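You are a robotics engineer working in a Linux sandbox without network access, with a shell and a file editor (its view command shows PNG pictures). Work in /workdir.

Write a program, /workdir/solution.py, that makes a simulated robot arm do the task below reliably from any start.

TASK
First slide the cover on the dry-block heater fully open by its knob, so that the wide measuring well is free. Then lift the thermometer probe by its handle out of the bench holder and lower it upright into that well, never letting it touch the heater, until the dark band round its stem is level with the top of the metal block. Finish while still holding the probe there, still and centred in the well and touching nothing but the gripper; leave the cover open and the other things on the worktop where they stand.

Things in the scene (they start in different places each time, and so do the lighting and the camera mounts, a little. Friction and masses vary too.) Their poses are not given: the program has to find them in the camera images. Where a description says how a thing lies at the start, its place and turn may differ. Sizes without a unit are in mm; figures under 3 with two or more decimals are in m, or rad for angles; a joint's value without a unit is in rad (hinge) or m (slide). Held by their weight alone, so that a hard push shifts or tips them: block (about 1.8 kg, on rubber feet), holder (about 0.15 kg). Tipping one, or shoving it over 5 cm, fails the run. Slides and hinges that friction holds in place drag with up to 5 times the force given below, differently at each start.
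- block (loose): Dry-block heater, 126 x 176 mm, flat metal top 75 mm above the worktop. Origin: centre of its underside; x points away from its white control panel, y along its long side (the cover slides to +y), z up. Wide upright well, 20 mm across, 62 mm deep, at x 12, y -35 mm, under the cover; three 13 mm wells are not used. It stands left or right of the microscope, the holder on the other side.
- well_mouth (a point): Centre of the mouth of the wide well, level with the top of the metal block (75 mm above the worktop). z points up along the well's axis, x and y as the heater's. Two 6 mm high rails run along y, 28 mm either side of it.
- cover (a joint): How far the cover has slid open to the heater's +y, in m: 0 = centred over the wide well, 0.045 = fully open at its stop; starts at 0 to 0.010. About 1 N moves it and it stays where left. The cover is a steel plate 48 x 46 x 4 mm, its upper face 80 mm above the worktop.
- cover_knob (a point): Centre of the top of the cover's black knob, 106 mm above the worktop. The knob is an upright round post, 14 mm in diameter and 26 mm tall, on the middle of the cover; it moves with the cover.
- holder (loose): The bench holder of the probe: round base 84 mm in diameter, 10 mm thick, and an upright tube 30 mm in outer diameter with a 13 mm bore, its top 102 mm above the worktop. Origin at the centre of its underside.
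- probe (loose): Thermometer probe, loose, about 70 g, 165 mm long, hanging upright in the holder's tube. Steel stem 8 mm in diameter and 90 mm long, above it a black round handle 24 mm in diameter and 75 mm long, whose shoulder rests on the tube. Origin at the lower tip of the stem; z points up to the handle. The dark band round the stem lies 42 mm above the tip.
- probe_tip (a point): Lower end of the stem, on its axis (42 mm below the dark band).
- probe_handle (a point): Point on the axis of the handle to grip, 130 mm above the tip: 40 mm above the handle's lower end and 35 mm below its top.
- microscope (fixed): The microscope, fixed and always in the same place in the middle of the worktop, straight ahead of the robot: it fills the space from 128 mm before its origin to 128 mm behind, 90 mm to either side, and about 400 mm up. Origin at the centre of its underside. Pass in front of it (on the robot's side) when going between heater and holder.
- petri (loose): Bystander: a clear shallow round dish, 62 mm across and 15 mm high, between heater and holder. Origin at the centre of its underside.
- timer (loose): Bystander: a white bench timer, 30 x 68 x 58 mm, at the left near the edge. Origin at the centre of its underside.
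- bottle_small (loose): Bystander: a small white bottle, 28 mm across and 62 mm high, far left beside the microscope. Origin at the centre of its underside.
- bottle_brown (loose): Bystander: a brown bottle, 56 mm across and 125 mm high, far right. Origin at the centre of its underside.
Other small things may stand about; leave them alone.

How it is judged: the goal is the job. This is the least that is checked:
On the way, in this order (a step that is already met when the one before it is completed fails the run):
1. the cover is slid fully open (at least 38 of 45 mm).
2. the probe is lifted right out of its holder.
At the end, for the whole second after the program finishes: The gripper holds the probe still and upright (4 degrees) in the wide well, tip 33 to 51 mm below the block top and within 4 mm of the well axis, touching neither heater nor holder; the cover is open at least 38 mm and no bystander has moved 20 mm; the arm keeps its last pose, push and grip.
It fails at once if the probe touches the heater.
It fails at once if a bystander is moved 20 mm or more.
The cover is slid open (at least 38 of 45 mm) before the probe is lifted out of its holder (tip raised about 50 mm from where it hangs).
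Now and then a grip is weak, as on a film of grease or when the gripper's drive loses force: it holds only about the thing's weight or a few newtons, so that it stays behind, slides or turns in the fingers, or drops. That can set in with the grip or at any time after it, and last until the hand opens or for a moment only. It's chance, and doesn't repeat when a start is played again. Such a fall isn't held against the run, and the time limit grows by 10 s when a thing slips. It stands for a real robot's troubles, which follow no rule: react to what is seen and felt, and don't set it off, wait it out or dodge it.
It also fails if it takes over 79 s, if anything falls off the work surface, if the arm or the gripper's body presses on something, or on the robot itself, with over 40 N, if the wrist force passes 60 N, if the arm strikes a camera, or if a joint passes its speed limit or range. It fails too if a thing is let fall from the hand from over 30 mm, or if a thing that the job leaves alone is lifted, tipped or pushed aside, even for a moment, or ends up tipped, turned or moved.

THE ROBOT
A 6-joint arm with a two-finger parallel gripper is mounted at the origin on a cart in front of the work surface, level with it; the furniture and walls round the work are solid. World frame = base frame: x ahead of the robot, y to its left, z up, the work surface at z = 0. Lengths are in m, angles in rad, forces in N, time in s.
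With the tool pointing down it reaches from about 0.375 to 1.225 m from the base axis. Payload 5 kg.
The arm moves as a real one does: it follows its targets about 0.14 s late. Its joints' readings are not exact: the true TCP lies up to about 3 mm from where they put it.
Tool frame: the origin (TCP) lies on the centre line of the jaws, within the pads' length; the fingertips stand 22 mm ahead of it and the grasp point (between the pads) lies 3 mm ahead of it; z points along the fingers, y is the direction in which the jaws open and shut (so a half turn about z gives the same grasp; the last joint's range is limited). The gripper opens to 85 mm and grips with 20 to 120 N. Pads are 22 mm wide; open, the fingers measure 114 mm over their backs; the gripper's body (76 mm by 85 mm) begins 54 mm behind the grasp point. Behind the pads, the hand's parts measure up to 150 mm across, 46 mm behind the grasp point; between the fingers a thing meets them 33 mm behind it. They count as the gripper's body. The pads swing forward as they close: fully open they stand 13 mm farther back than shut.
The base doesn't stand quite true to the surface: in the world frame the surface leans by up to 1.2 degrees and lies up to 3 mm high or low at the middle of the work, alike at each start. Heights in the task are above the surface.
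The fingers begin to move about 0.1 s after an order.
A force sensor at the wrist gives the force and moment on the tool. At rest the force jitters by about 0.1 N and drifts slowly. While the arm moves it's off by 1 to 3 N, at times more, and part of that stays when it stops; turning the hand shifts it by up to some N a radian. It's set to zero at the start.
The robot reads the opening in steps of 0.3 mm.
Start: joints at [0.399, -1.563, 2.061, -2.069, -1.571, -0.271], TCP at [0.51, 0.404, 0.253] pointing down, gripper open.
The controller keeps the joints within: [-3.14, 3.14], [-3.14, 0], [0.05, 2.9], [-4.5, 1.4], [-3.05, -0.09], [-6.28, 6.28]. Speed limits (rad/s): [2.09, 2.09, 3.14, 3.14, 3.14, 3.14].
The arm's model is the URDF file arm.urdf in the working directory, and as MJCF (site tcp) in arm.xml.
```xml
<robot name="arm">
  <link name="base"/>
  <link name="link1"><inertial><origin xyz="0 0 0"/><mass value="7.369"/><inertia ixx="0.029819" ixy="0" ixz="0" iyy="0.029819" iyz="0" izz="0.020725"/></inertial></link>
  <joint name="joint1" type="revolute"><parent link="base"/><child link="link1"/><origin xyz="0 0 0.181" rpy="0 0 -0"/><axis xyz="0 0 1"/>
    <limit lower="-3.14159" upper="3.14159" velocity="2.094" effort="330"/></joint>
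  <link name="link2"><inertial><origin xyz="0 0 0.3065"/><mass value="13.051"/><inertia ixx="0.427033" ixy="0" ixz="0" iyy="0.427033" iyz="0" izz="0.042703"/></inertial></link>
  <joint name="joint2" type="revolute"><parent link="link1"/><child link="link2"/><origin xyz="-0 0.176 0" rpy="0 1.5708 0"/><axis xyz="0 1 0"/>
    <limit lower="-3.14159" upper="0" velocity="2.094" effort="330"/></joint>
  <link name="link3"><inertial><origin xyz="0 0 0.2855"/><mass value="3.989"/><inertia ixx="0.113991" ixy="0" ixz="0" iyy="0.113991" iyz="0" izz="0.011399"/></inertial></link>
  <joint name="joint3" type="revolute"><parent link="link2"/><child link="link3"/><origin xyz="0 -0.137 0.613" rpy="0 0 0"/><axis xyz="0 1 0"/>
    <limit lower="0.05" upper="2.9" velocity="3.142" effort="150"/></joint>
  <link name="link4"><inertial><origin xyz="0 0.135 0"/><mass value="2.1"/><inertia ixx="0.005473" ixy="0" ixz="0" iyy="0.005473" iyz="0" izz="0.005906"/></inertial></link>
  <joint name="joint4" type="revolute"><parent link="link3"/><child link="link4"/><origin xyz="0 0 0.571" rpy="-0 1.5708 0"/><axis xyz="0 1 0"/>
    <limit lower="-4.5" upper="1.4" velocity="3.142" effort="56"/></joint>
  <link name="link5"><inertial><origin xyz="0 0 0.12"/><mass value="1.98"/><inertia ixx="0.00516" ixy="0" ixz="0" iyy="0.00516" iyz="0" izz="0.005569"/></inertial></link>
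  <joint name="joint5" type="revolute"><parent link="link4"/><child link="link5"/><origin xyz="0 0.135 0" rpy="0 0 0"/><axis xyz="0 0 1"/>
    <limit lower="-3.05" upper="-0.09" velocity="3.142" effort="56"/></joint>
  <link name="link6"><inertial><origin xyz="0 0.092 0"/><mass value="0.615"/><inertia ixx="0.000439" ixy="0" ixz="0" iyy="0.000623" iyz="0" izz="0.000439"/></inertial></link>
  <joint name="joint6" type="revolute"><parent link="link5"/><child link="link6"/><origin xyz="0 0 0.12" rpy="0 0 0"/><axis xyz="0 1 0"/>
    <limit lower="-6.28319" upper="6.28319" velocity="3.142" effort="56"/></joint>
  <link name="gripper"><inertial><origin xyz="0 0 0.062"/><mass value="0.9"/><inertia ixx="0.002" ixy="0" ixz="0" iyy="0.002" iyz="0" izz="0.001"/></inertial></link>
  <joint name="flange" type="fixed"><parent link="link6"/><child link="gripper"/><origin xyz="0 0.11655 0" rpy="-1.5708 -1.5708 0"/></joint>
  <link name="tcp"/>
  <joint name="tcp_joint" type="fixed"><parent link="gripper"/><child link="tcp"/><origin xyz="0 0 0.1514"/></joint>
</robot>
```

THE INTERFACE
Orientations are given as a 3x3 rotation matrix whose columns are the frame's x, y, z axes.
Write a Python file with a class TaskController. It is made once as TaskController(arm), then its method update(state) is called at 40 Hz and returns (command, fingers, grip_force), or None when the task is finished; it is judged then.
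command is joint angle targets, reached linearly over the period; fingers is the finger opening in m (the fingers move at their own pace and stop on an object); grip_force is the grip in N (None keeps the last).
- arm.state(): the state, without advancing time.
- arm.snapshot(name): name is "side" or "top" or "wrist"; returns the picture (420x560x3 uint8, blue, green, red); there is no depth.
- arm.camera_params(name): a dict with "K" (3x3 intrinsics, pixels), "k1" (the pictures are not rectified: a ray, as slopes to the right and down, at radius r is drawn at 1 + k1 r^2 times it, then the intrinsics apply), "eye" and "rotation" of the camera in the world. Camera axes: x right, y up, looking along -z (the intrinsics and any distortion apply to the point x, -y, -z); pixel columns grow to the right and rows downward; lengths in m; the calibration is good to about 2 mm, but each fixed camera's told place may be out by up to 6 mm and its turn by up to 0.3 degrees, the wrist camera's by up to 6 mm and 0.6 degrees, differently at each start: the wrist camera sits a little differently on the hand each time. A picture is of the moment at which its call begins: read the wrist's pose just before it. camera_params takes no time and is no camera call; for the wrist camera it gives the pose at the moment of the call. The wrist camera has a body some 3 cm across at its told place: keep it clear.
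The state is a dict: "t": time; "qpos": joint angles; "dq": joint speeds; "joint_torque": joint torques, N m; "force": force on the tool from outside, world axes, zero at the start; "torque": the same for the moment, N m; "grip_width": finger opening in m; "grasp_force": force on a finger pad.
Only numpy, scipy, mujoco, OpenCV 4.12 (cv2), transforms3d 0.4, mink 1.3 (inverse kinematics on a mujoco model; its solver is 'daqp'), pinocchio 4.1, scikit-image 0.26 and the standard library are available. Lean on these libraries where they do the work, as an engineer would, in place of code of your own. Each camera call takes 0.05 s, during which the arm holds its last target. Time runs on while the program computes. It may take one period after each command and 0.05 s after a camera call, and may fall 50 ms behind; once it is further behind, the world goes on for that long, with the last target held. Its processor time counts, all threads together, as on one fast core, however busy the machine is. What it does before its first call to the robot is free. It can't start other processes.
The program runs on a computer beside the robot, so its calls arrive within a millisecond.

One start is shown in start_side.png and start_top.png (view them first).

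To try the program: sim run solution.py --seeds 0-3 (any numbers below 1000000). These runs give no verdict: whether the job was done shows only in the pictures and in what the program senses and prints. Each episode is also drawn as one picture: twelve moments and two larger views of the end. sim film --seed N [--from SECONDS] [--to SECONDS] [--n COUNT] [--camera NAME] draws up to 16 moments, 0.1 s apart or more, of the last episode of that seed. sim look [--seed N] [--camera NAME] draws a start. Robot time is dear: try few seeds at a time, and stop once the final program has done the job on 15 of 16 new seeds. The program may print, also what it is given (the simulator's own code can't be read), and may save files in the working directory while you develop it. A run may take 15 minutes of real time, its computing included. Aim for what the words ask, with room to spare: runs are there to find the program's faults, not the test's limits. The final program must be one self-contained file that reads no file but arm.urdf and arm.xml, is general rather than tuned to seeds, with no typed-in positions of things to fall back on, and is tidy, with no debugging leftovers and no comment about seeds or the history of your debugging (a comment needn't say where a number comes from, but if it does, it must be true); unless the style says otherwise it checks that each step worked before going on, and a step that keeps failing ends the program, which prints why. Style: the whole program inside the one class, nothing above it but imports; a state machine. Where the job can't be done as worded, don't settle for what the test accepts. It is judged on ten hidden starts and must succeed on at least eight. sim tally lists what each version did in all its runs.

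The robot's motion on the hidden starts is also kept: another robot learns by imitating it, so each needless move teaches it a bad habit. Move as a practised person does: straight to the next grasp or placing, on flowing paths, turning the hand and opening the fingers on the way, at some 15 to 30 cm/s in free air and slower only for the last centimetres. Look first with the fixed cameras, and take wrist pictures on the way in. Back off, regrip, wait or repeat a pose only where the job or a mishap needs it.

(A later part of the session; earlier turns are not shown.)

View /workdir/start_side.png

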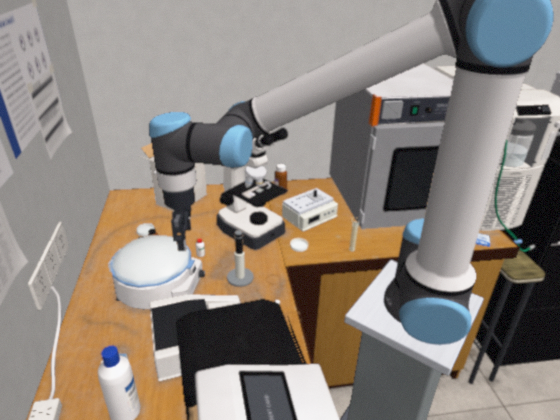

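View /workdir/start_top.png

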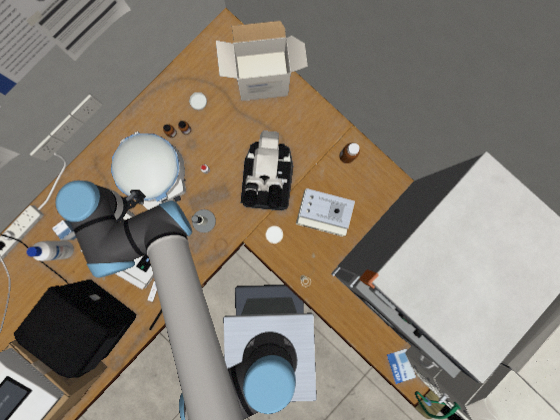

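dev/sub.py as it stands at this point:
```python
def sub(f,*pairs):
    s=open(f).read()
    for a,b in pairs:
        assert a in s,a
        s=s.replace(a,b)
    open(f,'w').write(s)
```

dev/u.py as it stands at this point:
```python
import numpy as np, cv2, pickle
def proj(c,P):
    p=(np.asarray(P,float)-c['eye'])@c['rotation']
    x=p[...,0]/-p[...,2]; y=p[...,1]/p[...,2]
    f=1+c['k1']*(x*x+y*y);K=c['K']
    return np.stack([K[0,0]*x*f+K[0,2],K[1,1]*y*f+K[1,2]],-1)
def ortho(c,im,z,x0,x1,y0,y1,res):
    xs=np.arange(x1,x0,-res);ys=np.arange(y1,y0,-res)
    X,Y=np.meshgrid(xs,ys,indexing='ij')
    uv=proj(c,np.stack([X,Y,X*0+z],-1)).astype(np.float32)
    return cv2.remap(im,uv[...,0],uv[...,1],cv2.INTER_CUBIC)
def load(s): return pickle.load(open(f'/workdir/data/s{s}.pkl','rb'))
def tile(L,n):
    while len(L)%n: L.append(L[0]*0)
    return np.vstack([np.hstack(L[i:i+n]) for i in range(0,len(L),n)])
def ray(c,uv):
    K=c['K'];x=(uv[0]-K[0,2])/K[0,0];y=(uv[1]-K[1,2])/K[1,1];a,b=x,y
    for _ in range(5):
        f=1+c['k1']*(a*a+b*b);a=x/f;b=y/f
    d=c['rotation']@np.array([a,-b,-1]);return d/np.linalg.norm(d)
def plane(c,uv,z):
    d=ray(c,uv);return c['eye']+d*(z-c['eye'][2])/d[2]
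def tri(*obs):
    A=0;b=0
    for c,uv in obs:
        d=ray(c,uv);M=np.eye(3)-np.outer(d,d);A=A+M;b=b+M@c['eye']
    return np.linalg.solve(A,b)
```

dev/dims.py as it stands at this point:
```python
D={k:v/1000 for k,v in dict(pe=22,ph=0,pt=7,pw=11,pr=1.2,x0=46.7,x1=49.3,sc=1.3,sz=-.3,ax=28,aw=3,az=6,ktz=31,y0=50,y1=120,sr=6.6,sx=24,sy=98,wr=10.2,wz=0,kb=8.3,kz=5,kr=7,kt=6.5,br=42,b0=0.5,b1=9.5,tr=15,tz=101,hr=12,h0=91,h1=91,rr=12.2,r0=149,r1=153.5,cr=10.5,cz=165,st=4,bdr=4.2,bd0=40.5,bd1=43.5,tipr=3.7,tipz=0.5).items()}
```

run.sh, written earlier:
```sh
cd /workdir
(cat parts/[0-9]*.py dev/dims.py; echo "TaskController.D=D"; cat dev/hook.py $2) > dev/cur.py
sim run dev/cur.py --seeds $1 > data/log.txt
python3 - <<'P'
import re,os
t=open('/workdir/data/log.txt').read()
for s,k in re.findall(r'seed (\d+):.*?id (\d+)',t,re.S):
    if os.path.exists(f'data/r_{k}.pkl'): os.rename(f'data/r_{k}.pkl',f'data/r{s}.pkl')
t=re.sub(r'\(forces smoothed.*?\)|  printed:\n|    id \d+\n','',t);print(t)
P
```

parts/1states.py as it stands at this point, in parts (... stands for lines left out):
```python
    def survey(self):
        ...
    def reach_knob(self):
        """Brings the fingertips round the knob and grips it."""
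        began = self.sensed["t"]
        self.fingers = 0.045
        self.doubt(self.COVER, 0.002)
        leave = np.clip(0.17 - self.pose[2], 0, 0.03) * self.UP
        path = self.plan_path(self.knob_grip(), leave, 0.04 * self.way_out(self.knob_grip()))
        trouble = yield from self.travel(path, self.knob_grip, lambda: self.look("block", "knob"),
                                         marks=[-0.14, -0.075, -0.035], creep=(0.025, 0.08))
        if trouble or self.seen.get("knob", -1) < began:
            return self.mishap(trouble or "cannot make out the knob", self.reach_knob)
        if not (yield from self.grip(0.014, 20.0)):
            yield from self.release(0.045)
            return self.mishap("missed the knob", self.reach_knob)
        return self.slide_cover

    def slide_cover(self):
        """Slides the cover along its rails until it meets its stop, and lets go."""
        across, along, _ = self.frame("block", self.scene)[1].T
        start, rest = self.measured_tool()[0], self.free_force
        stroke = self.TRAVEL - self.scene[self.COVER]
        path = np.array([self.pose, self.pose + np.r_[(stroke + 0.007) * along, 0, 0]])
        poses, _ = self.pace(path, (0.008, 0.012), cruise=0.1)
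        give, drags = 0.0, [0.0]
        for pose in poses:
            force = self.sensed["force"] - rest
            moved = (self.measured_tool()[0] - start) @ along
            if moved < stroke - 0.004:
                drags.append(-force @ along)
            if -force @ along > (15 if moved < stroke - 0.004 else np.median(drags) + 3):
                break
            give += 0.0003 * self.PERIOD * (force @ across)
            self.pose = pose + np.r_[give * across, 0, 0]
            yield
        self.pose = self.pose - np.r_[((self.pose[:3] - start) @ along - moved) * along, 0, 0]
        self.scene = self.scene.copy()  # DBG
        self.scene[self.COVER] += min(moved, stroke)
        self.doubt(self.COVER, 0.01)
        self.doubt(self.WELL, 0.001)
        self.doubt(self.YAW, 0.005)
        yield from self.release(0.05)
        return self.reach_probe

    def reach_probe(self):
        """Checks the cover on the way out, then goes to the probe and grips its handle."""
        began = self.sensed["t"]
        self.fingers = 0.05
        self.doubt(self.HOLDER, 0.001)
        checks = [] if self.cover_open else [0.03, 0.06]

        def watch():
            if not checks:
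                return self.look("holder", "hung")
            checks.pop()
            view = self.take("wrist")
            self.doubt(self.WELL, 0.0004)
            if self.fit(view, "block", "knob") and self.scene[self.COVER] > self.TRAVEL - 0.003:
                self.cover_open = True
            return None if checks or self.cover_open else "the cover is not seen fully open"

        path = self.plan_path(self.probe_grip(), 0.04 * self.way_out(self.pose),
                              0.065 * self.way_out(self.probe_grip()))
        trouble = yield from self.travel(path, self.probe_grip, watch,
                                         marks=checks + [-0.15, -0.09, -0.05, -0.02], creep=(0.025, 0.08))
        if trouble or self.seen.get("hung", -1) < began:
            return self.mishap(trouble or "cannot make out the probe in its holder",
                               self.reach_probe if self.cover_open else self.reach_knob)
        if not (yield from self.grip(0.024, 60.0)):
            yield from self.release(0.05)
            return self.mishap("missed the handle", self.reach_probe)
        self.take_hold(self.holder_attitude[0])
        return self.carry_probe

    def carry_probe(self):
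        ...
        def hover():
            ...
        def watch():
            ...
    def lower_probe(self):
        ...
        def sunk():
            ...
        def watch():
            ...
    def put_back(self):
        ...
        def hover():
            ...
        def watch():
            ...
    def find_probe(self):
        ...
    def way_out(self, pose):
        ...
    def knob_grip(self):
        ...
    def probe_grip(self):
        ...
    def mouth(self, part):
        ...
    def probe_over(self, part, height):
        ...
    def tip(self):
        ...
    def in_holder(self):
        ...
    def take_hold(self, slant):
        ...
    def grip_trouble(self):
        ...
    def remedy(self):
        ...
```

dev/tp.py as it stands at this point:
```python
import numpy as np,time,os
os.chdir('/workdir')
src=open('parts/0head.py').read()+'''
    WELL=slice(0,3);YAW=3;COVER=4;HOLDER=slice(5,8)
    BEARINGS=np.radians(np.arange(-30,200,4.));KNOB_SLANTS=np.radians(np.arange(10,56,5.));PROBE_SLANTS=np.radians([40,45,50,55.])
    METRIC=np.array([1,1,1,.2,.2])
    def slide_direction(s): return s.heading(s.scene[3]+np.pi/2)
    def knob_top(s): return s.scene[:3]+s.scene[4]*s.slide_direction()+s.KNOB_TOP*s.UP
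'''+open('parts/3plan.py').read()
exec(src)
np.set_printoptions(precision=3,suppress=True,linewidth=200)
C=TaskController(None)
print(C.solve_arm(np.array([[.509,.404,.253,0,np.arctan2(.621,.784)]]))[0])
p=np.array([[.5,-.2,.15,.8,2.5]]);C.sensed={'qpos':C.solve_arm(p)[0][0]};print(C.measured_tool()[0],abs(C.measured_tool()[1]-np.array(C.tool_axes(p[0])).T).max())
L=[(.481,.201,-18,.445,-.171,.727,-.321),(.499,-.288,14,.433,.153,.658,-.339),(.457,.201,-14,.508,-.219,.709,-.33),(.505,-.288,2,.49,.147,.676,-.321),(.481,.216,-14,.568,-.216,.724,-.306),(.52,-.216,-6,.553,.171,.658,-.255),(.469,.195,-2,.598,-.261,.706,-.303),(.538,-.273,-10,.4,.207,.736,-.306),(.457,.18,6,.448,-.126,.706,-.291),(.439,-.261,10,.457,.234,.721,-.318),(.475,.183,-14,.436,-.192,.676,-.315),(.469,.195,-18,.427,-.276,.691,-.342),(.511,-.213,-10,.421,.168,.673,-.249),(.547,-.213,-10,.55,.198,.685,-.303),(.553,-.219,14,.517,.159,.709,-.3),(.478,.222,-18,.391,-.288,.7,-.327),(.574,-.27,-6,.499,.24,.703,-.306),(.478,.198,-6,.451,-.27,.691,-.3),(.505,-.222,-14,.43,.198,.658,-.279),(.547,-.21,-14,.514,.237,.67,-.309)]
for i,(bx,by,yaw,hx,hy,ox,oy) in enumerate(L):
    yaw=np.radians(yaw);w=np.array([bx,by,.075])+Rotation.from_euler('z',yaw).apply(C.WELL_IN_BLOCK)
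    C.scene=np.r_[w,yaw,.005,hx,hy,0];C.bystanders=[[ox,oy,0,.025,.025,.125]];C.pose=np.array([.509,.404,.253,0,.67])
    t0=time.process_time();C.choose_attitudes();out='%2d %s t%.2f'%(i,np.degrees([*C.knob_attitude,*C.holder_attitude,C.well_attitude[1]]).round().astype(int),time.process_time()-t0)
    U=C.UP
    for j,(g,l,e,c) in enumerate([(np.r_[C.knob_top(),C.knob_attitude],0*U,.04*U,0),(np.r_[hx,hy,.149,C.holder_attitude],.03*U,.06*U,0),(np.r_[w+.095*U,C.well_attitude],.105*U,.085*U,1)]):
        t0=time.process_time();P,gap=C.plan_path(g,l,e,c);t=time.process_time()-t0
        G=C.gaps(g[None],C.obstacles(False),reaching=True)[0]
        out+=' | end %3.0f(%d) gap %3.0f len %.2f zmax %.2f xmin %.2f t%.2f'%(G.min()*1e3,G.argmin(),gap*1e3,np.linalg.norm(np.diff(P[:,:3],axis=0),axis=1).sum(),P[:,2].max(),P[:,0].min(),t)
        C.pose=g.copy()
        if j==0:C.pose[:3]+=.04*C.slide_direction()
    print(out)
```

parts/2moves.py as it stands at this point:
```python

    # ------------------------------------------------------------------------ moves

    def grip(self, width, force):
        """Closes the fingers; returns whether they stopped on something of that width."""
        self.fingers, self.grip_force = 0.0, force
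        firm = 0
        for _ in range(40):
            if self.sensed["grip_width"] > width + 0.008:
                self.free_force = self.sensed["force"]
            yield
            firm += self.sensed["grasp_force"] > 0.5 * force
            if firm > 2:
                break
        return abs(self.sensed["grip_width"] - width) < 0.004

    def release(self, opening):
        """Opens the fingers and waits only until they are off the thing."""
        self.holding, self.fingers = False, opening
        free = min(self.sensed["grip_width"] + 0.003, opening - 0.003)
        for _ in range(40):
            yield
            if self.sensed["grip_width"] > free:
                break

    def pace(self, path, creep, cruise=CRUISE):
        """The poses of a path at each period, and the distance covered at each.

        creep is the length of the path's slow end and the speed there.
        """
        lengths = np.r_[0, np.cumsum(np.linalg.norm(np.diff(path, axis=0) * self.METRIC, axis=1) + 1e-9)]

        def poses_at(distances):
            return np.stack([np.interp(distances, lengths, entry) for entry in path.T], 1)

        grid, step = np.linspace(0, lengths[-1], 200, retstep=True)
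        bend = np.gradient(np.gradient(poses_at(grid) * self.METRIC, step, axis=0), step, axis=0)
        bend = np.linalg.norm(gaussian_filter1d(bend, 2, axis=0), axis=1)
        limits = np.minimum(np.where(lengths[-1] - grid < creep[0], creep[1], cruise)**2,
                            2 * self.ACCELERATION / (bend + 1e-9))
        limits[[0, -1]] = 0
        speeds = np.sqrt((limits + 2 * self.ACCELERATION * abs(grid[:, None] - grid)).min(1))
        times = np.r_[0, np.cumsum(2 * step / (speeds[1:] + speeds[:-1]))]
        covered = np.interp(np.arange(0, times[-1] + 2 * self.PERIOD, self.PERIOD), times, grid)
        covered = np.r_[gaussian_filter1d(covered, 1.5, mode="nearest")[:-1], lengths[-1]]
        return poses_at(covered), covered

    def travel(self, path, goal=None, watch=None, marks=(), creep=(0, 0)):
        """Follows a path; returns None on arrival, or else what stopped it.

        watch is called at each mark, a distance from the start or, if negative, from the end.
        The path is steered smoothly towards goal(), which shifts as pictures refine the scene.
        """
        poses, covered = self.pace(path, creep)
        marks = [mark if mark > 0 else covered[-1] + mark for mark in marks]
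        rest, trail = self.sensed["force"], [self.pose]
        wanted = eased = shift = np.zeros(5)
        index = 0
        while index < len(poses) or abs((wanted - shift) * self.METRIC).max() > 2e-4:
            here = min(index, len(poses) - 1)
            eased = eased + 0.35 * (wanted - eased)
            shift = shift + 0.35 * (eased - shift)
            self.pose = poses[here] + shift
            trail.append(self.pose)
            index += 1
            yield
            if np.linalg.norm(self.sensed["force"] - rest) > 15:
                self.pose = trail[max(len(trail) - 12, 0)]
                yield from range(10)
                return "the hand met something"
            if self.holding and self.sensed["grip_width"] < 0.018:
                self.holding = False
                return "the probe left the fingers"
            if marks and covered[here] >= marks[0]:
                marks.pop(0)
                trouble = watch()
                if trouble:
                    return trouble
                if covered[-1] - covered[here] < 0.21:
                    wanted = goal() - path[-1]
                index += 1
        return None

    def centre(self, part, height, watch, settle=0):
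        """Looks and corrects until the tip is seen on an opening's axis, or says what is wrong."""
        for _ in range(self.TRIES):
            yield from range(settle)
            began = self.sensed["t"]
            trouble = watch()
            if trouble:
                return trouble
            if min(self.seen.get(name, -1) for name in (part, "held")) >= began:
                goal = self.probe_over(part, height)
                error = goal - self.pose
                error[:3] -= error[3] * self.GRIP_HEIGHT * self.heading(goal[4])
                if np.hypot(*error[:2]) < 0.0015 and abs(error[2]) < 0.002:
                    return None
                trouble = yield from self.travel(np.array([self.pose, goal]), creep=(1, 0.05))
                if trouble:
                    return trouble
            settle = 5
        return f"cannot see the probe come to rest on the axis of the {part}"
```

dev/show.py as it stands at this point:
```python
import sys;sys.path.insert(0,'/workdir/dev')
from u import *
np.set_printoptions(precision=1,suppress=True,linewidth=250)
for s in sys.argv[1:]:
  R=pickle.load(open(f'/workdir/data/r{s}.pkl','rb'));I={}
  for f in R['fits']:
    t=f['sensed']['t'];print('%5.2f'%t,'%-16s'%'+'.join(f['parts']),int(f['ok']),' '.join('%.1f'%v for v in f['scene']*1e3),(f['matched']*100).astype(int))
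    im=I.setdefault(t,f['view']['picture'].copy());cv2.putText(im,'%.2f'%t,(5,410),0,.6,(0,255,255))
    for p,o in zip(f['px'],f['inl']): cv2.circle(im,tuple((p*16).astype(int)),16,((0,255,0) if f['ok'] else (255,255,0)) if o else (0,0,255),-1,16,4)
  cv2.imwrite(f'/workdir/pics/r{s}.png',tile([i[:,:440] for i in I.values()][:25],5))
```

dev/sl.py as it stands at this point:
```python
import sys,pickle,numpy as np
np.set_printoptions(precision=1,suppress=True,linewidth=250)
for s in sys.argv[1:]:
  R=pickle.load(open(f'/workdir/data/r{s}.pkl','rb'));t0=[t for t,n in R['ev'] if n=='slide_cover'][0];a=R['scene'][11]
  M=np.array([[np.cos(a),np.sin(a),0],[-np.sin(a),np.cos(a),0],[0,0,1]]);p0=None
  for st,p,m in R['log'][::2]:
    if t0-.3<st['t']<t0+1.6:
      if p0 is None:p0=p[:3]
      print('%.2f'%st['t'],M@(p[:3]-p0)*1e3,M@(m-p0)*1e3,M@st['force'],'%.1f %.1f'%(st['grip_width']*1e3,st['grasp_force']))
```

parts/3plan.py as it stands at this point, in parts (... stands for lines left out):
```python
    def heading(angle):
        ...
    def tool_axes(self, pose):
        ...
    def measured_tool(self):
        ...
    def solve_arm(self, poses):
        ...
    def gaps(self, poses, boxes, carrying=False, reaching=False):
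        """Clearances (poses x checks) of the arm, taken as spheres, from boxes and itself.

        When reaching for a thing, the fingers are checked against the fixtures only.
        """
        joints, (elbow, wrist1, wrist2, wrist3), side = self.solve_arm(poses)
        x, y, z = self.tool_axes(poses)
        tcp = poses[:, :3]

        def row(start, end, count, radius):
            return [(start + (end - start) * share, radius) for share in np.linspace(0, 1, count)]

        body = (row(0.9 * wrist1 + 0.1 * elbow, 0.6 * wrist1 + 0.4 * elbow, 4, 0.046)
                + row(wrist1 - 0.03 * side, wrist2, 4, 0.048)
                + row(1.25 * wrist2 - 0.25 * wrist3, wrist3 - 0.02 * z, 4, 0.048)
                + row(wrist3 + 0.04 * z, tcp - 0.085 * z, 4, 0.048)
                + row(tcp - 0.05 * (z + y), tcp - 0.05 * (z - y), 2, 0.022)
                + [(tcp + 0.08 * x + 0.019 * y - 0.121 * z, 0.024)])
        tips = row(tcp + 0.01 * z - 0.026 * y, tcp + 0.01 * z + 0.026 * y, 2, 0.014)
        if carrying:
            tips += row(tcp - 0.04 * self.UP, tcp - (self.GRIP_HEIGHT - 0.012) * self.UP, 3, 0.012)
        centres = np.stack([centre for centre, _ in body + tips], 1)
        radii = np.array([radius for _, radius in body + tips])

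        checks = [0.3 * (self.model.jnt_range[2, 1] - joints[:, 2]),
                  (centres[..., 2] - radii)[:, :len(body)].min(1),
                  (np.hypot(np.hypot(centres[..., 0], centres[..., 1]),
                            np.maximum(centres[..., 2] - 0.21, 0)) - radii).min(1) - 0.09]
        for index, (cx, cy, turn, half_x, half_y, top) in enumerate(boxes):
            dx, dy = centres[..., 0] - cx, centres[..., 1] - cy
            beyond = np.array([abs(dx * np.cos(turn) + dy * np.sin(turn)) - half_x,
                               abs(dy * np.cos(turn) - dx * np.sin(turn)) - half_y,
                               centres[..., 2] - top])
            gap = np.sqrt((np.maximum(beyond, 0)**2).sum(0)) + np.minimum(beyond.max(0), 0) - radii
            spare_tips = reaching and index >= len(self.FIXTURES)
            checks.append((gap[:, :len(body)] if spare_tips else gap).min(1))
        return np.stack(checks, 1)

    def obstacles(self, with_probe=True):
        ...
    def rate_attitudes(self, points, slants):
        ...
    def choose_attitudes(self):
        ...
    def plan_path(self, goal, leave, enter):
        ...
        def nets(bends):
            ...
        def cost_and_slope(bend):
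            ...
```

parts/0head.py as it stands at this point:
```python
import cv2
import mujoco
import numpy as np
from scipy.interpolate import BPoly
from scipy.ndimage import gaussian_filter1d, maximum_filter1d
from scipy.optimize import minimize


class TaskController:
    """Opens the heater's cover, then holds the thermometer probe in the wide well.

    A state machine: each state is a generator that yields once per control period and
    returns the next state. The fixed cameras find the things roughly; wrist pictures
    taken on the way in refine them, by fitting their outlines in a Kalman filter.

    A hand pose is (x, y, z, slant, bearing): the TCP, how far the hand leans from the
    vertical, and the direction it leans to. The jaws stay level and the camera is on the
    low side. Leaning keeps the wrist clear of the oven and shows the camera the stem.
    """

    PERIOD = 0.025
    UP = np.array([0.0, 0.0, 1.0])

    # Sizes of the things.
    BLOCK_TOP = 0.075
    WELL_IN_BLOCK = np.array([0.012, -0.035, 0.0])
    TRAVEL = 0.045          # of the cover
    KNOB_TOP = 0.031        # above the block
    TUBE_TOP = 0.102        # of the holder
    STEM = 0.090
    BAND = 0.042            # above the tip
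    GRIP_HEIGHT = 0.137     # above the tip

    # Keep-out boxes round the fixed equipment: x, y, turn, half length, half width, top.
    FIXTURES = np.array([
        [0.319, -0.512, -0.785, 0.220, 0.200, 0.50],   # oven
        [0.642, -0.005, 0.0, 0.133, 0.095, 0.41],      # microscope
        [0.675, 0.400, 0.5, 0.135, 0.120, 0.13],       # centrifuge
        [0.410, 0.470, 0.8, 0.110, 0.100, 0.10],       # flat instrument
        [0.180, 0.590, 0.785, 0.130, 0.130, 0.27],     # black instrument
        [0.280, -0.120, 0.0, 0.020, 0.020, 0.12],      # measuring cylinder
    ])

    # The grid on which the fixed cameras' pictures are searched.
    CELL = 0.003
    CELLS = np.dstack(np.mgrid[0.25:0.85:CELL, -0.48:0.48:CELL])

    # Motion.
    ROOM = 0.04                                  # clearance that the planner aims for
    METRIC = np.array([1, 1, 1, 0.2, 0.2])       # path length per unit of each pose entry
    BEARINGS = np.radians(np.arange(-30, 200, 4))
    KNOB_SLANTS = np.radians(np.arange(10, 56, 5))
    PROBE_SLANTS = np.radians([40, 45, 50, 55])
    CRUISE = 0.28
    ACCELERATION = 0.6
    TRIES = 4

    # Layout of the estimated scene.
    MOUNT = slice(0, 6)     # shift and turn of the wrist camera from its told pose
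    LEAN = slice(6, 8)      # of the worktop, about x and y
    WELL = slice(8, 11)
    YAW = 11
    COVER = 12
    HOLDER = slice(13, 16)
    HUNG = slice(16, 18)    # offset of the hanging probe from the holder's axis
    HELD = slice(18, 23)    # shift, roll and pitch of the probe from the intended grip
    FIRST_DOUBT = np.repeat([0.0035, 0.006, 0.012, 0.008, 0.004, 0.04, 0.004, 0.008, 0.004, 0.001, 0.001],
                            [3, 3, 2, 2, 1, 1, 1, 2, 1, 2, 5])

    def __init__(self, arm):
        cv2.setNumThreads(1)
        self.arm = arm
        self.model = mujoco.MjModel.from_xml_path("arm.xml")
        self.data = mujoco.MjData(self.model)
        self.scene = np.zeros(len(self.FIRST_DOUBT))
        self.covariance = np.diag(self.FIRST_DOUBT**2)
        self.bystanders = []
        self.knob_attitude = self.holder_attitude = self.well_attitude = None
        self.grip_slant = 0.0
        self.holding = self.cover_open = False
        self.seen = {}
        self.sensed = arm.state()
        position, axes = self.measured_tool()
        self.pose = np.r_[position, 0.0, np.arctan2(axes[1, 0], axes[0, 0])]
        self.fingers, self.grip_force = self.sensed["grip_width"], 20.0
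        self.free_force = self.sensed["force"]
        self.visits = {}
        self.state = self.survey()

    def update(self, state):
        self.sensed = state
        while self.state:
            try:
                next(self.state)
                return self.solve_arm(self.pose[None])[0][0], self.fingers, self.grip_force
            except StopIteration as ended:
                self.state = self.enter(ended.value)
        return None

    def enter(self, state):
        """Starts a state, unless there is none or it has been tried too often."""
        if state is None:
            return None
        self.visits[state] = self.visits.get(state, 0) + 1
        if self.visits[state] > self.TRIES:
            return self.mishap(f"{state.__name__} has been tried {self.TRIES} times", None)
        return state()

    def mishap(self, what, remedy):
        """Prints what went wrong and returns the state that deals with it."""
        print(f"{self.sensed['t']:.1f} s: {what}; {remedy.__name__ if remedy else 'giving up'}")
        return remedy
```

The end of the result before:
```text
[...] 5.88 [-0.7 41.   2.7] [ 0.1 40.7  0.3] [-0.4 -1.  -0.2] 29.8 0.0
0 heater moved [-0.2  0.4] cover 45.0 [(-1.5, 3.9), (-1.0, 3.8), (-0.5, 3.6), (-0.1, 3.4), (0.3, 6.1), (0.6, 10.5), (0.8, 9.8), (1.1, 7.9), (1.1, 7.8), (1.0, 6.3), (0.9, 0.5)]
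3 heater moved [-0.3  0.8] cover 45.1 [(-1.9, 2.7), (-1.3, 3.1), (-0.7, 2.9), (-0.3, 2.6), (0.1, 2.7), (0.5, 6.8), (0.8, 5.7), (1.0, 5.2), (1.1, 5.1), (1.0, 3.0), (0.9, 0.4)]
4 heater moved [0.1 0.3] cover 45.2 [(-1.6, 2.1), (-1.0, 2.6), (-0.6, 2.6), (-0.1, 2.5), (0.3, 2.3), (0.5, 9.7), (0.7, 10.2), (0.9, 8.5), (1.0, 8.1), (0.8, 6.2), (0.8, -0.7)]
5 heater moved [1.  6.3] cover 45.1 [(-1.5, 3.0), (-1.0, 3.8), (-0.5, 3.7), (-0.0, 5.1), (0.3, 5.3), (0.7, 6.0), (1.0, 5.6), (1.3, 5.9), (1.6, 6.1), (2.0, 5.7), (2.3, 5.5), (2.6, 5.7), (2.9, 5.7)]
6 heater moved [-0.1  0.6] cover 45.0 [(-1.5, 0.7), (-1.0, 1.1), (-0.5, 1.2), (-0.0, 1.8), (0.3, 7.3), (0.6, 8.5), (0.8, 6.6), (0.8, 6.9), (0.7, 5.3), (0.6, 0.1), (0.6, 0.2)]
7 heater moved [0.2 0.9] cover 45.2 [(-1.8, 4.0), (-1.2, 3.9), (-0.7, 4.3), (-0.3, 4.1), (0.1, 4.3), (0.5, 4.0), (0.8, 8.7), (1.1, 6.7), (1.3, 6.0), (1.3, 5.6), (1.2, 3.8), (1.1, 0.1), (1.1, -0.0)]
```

```bash
cd /workdir; python3 - <<'E'
import sys,re;sys.path.insert(0,'dev')
from sub import sub
s=open('parts/1states.py').read()
a=s.index('    def slide_cover');b=s.index('    def reach_probe')
s=s[:a]+'''    def slide_cover(self):
        """Slides the cover to its stop and lets go.

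        The hand yields sideways to the rails and bears down a little, which keeps the heater in place.
        """
        across, along, up = self.frame("block", self.scene)[1].T
        start, stroke = self.measured_tool()[0], max(self.TRAVEL - self.scene[self.COVER], 0)
        path = np.array([self.pose, self.pose + np.r_[(stroke + 0.004) * along, 0, 0]])
        give, drags = np.zeros(3), [0.0]
        for pose in self.pace(path, creep=(0.005, 0.012), cruise=0.1)[0]:
            force = self.sensed["force"] - self.free_force
            moved, drag = (self.measured_tool()[0] - start) @ along, -force @ along
            if moved < stroke - 0.002:
                drags.append(drag)
            elif moved > stroke + 0.0006 or drag > np.median(drags) + 2:
                break
            if drag > self.BUMP:
                break
            give += 0.0003 * self.PERIOD * ((force @ across) * across + (force @ up - 5) * up)
            self.pose = pose + np.r_[give, 0, 0]
            yield
        self.pose = self.pose - np.r_[((self.pose[:3] - start) @ along - moved + 0.0005) * along, 0, 0]
        self.scene = self.scene.copy()  # DBG
        self.scene[self.COVER] += min(moved, stroke)
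        self.doubt(self.COVER, 0.012)
        self.doubt(self.WELL, [0.003, 0.003, 0])
        self.doubt(self.YAW, 0.01)
        yield from self.release(0.05)
        return self.reach_probe

'''+s[b:]
open('parts/1states.py','w').write(s)
sub('parts/0head.py',("    TRIES = 4","    BUMP = 15.0                                  # wrist force that means a collision\n    TRIES = 4"))
sub('parts/2moves.py',("rest) > 15","rest) > self.BUMP"))
E
bash dev/run.sh 8-19 | grep -v drawn
```

```text
seed 8: ran (12.38 s, 0.16 s of it while the program computed)
  peaks : {'wrist_N': 8.76, 'joint_speed': 0.52}
    Done: tip 42.1 mm deep, 0.7 mm from the well's centre
    [(0.0, 'reach_knob'), (2.66, 'slide_cover'), (3.68, 'reach_probe'), (6.91, 'carry_probe'), (9.66, 'lower_probe'), (11.03, None)] [ 30.  90.  40. 138. 138.]
seed 9: ran (15.62 s, 0.2 s of it while the program computed)
  peaks : {'wrist_N': 7.15, 'joint_speed': 0.47}
    Done: tip 42.0 mm deep, 0.6 mm from the well's centre
    [(0.0, 'reach_knob'), (4.22, 'slide_cover'), (5.17, 'reach_probe'), (8.79, 'carry_probe'), (12.93, 'lower_probe'), (14.28, None)] [50. 98. 55. 90. 18.]
seed 10: ran (12.73 s, 0.13 s of it while the program computed)
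  peaks : {'wrist_N': 9.01, 'joint_speed': 0.42}
    Done: tip 41.7 mm deep, 0.5 mm from the well's centre
    [(0.0, 'reach_knob'), (2.68, 'slide_cover'), (3.66, 'reach_probe'), (7.08, 'carry_probe'), (10.03, 'lower_probe'), (11.38, None)] [25. 90. 40. 98. 98.]
seed 11: ran (13.75 s, 0.1 s of it while the program computed)
  peaks : {'wrist_N': 9.04, 'joint_speed': 0.51}
    Done: tip 42.1 mm deep, 0.7 mm from the well's centre
    [(0.0, 'reach_knob'), (2.5, 'slide_cover'), (3.52, 'reach_probe'), (7.3, 'carry_probe'), (10.7, 'lower_probe'), (12.4, None)] [15. 70. 40. 82. 82.]
seed 12: ran (14.83 s, 0.18 s of it while the program computed)
  peaks : {'wrist_N': 7.7, 'joint_speed': 0.54}
    Done: tip 42.0 mm deep, 0.3 mm from the well's centre
    [(0.0, 'reach_knob'), (4.41, 'slide_cover'), (5.41, 'reach_probe'), (8.96, 'carry_probe'), (12.11, 'lower_probe'), (13.48, None)] [ 35. 146.  40. 146. 146.]
seed 13: ran (15.46 s, 0.23 s of it while the program computed)
  peaks : {'wrist_N': 7.4, 'joint_speed': 0.57}
    Done: tip 42.0 mm deep, 0.4 mm from the well's centre
    [(0.0, 'reach_knob'), (4.58, 'slide_cover'), (5.53, 'reach_probe'), (9.26, 'carry_probe'), (12.76, 'lower_probe'), (14.11, None)] [ 45. 158.  55. 174. 150.]
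seed 14: ran (17.65 s, 0.23 s of it while the program computed)
  peaks : {'wrist_N': 9.21, 'joint_speed': 0.39}
    Done: tip 41.8 mm deep, 0.7 mm from the well's centre
    [(0.0, 'reach_knob'), (4.92, 'slide_cover'), (5.92, 'reach_probe'), (10.72, 'carry_probe'), (14.93, 'lower_probe'), (16.3, None)] [ 35. -10.  45.  94.   6.]
seed 15: stopped at 6.79 s: the arm or the gripper's body pressed on something with over 40 N (arm forearm on drying_oven_c2) (6.79 s, 0.13 s of it while the program computed)
  peaks : {'wrist_N': 10.4, 'joint_speed': 0.44}
seed 16: ran (17.71 s, 0.28 s of it while the program computed)
  peaks : {'wrist_N': 8.62, 'joint_speed': 0.39}
    Done: tip 41.8 mm deep, 0.4 mm from the well's centre
    [(0.0, 'reach_knob'), (4.98, 'slide_cover'), (5.96, 'reach_probe'), (10.78, 'carry_probe'), (14.98, 'lower_probe'), (16.36, None)] [35. 10. 40. 46. 18.]
seed 17: ran (13.1 s, 0.15 s of it while the program computed)
  peaks : {'wrist_N': 9.45, 'joint_speed': 0.39}
    Done: tip 41.7 mm deep, 0.5 mm from the well's centre
    [(0.0, 'reach_knob'), (2.62, 'slide_cover'), (3.55, 'reach_probe'), (7.15, 'carry_probe'), (10.4, 'lower_probe'), (11.75, None)] [25. 86. 50. 98. 98.]
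seed 18: ran (14.77 s, 0.17 s of it while the program computed)
  peaks : {'wrist_N': 8.53, 'joint_speed': 0.57}
    Done: tip 42.2 mm deep, 0.5 mm from the well's centre
    [(0.0, 'reach_knob'), (4.38, 'slide_cover'), (5.3, 'reach_probe'), (8.82, 'carry_probe'), (12.07, 'lower_probe'), (13.43, None)] [ 40. 142.  40. 138. 138.]
seed 19: ran (15.56 s, 0.21 s of it while the program computed)
  peaks : {'wrist_N': 7.11, 'joint_speed': 0.68}
    Done: tip 42.4 mm deep, 0.9 mm from the well's centre
    [(0.0, 'reach_knob'), (4.58, 'slide_cover'), (5.53, 'reach_probe'), (9.36, 'carry_probe'), (12.86, 'lower_probe'), (14.21, None)] [ 45. 158.  50. 154. 150.]
12 run
```

```bash
cd /workdir; ls -t pics | head -14; cat > dev/ov.py <<'E'
import sys;sys.path.insert(0,'/workdir/dev')
from u import *
def cam(f):
    c=dict(f['view']['camera']);m=f['scene'];c['eye']=c['eye']+c['rotation']@m[:3];c['rotation']=c['rotation']@cv2.Rodrigues(m[3:6])[0];return c
if __name__=='__main__':
  L=[];V=[]
  for s in [6,7,8,9,10,11,12,14,16,17]:
    R=pickle.load(open(f'/workdir/data/r{s}.pkl','rb'));last=-9
    for f in R['fits']:
      c=cam(f);P=np.array([[.305,-.215,.03],[.305,-.215,.1]]);uv=proj(c,P);t=f['sensed']['t']
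      if ((P-c['eye'])@c['rotation'])[0,2]<0 and (uv>25).all() and (uv<[540,290]).all() and t-last>2 and np.linalg.norm(P[0]-c['eye'])<.5:
        last=t;im=f['view']['picture'].copy()
        for A,B in [((.305,-.215,0),(.305,-.215,.25)),((.305,-.215,.015),(.6,-.51,.015))]:
          for p in proj(c,np.linspace(A,B,40)):cv2.circle(im,tuple(p.astype(int)),1,(0,0,255),-1)
        cv2.putText(im,f'{len(L)}: {s} {t:.2f}',(5,410),0,.6,(0,255,255));L.append(im);V.append((c,f['view']['picture']))
  cv2.imwrite('/workdir/pics/a.png',tile(L[:12],4));pickle.dump(V,open('/workdir/data/ov.pkl','wb'))
E
python3 dev/ov.py; cp pics/film_*_15.png pics/b.png
```

View /workdir/pics/a.png

View /workdir/pics/b.png

```text
film_47_19.png
film_47_18.png
film_47_17.png
film_47_16.png
film_47_15.png
film_47_14.png
film_47_13.png
film_47_12.png
film_47_11.png
film_47_10.png
film_47_9.png
film_47_8.png
r5.png
r4.png
```

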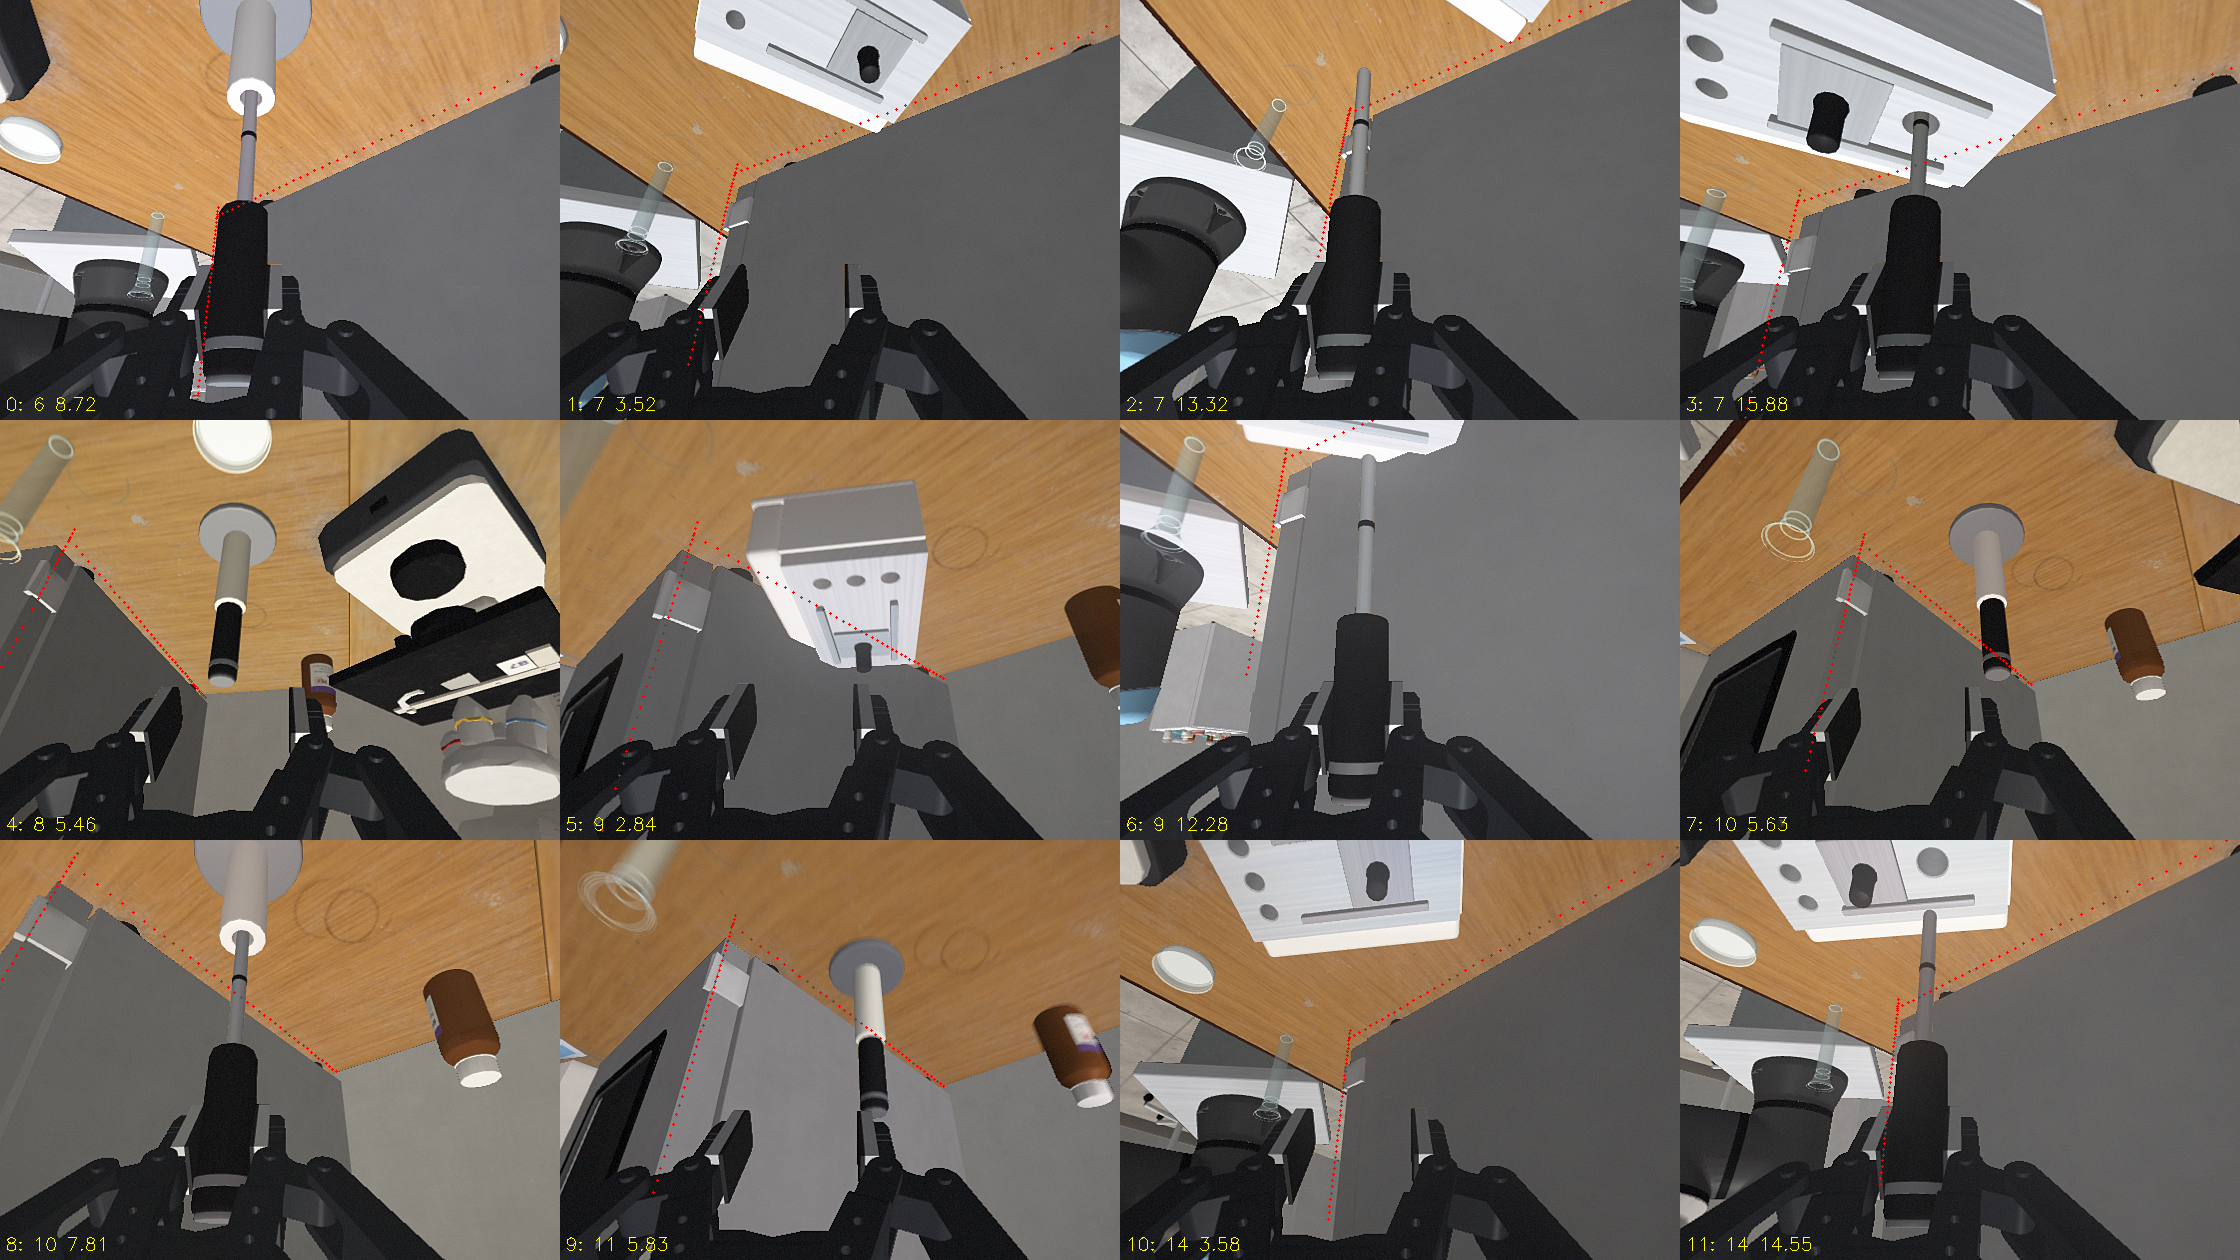

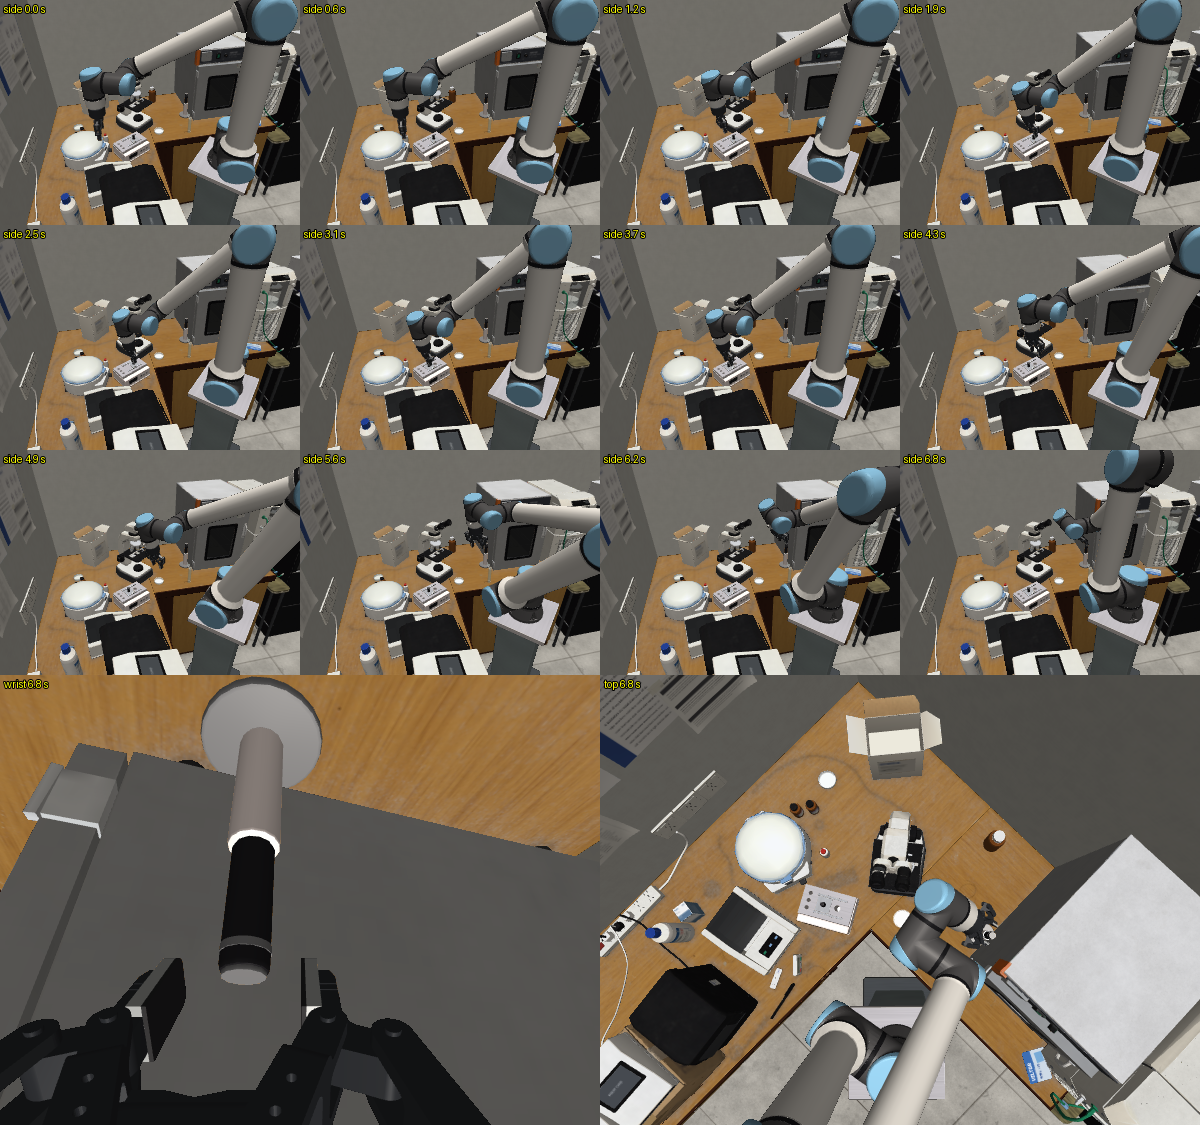

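```bash
cd /workdir; cat > dev/lib.py <<'E'
import os,sys,glob,time,pickle
os.chdir('/workdir');sys.path.insert(0,'/workdir/dev')
src=''.join(open(f).read() for f in sorted(glob.glob('parts/[0-9]*.py')))
src=src.replace("            spare_tips =","            self.G[index]=gap\n            spare_tips =")
exec(src)
from dims import D
TaskController.D=D;TaskController.G={}
class A:
    def state(s):return dict(qpos=np.array([0.399,-1.563,2.061,-2.069,-1.571,-0.271]),grip_width=.085,force=np.zeros(3),t=0)
def pose_of(C,q):
    C.sensed={'qpos':q};p,R=C.measured_tool();return np.r_[p,np.arctan2(-R[2,0],-R[2,2]),np.arctan2(R[0,1],-R[1,1])]
np.set_printoptions(precision=3,suppress=True,linewidth=220)
E
python3 - <<'E'
exec(open('/workdir/dev/lib.py').read())
from u import proj,tri
C=TaskController(A())
V=pickle.load(open('data/ov.pkl','rb'))
print('door corner',tri((V[1][0],(180,186)),(V[5][0],(121,130)),(V[8][0],(60,43)),(V[9][0],(168,96)),(V[3][0],(108,221))))
print('body corner',tri((V[5][0],(156,146)),(V[8][0],(100,68)),(V[3][0],(134,211)),(V[1][0],(199,178))))
print('hinge top',tri((V[5][0],(94,192)),(V[8][0],(14,92)),(V[6][0],(160,101)),(V[3][0],(107,269))))
print('cyl',tri((V[9][0],(113-560+560-60,62)),(V[7][0],(107,120)),(V[3][0],(12,286)),(V[1][0],(72,245))))
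g=np.r_[.392,-.287,.149,np.radians([40,62])];w=C.way_out(g)
for d in [0,.02,.03,.04,.05,.06]:
    p=g+np.r_[d*w,0,0];R=np.array(C.tool_axes(p)).T;c=dict(V[0][0],eye=p[:3]+R@[.08,.019,-.121],rotation=R@np.array([[0,.95,.313],[1,0,0],[0,.313,-.95]]))
    C.gaps(p[None],C.FIXTURES);print(d,proj(c,np.array([[.392,-.287,.01],[.392,-.287,.177]])).ravel().round(),(C.G[0][0]*1e3).round()[:9],(C.G[0][0]*1e3).round()[-2:])
for s in range(20):
    if s==15:continue
    R=pickle.load(open(f'data/r{s}.pkl','rb'));P=np.array([pose_of(C,l[0]['qpos']) for l in R['log']]);G=C.gaps(P,np.vstack([C.FIXTURES,*R['by']]))
    print(s,(C.G[0].min(0)*1e3).round()[[0,1,4,5,-2,-1]],(G.min(0)*1e3).round())
E
```

```text
door corner [ 0.303 -0.216  0.035]
body corner [ 0.321 -0.24   0.028]
hinge top [ 0.292 -0.219  0.089]
cyl [ 0.275 -0.128  0.118]
0 [250.  82. 229. 376.] [ 27.  59.  93. 128. -16.  15.  66. 120. 128.] [-17.  -2.]
0.02 [252.  73. 235. 328.] [ 30.  65. 100. 140. -17.  19.  71. 125. 133.] [-10.   5.]
0.03 [253.  69. 237. 308.] [ 32.  67. 104. 145. -17.  22.  74. 127. 135.] [-7.  8.]
0.04 [254.  65. 239. 290.] [ 34.  70. 107. 151. -17.  24.  76. 130. 137.] [-4. 11.]
0.05 [255.  61. 241. 273.] [ 35.  72. 111. 156. -17.  26.  79. 133. 140.] [-1. 15.]
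0.06 [256.  57. 243. 258.] [ 37.  74. 114. 161. -16.  28.  81. 135. 142.] [ 3. 18.]
0 [164. 190. 133. 139.  91. 143.] [ 34. 136.  62.  59.  30.  47.  83. 125.  81. 258.]
1 [33. 41. 23. 21. 41. 44.] [ 39. 103.  73.  13.  29.  66.  92. 166.   6.  46.]
2 [ 88. 113.  60.  64.  73. 125.] [ 57. 133.  97.  41.  29.  52.  63. 124. 107. 171.]
3 [34. 42. 23. 24. 43. 48.] [ 38. 102.  68.  19.  28.  62.  77. 147.  13.  40.]
4 [ 49.  66.  31.  28.  88. 139.] [ 40. 136.  61.  28.  31.  36.  83. 134.  51. 118.]
5 [ 64.  81.  39.  40.  74. 126.] [ 44. 126.  74.  38.  10.  46.  79. 125.  61.  75.]
6 [ 95.  88.  67. 103. 119. 109.] [165. 139. 268.  67.  31.  58.  81. 166. 218.  44.]
7 [47. 38. 24. 78. 63. 42.] [189. 127. 230.  24.  20.  53.  83. 166. 209.   7.]
8 [177. 202. 143. 157. 130. 181.] [ 31. 133.  57.  96.  21.  49.  58. 120.  94. 249.]
9 [37. 28. 15. 58. 18. 14.] [ 58. 101. 107.  14.  18.  36.  31. 107.  38.  91.]
10 [107. 133.  65.  99.  69. 111.] [ 78. 135. 147.  64.  25.  53.  90. 166.  91. 192.]
11 [44. 71.  1. 36. 17. 48.] [ 88. 136. 154.   1.  -4.  56.  89. 166. 108. 176.]
12 [ 66.  87.  43.  41.  78. 130.] [ 43. 131.  71.  39.  20.  99. 111. 126.  83. 103.]
13 [ 60.  73.  47.  42.  87. 137.] [ 39. 115.  62.  14.  19.  50.  84. 153.  34.  97.]
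14 [ 51.  42.  28.  82. 101.  82.] [191. 130. 248.  28.  26.  41. 107. 166. 228.  16.]
16 [60. 56. 32. 80. 97. 64.] [178. 131. 230.  32.  13.  38.  92. 166. 197.  16.]
17 [60. 77. 25. 59. 32. 74.] [ 75. 137. 136.  25.  25.  43.  88. 156.  82. 158.]
18 [ 74.  92.  43.  41.  68. 120.] [ 42. 127.  71.  34.  29.  99.  87.  98.  60.  98.]
19 [ 58.  71.  40.  37.  86. 136.] [ 39. 114.  59.  16.  21.  52.  45.  77.  33.  87.]
```

View /workdir/pics/a.png

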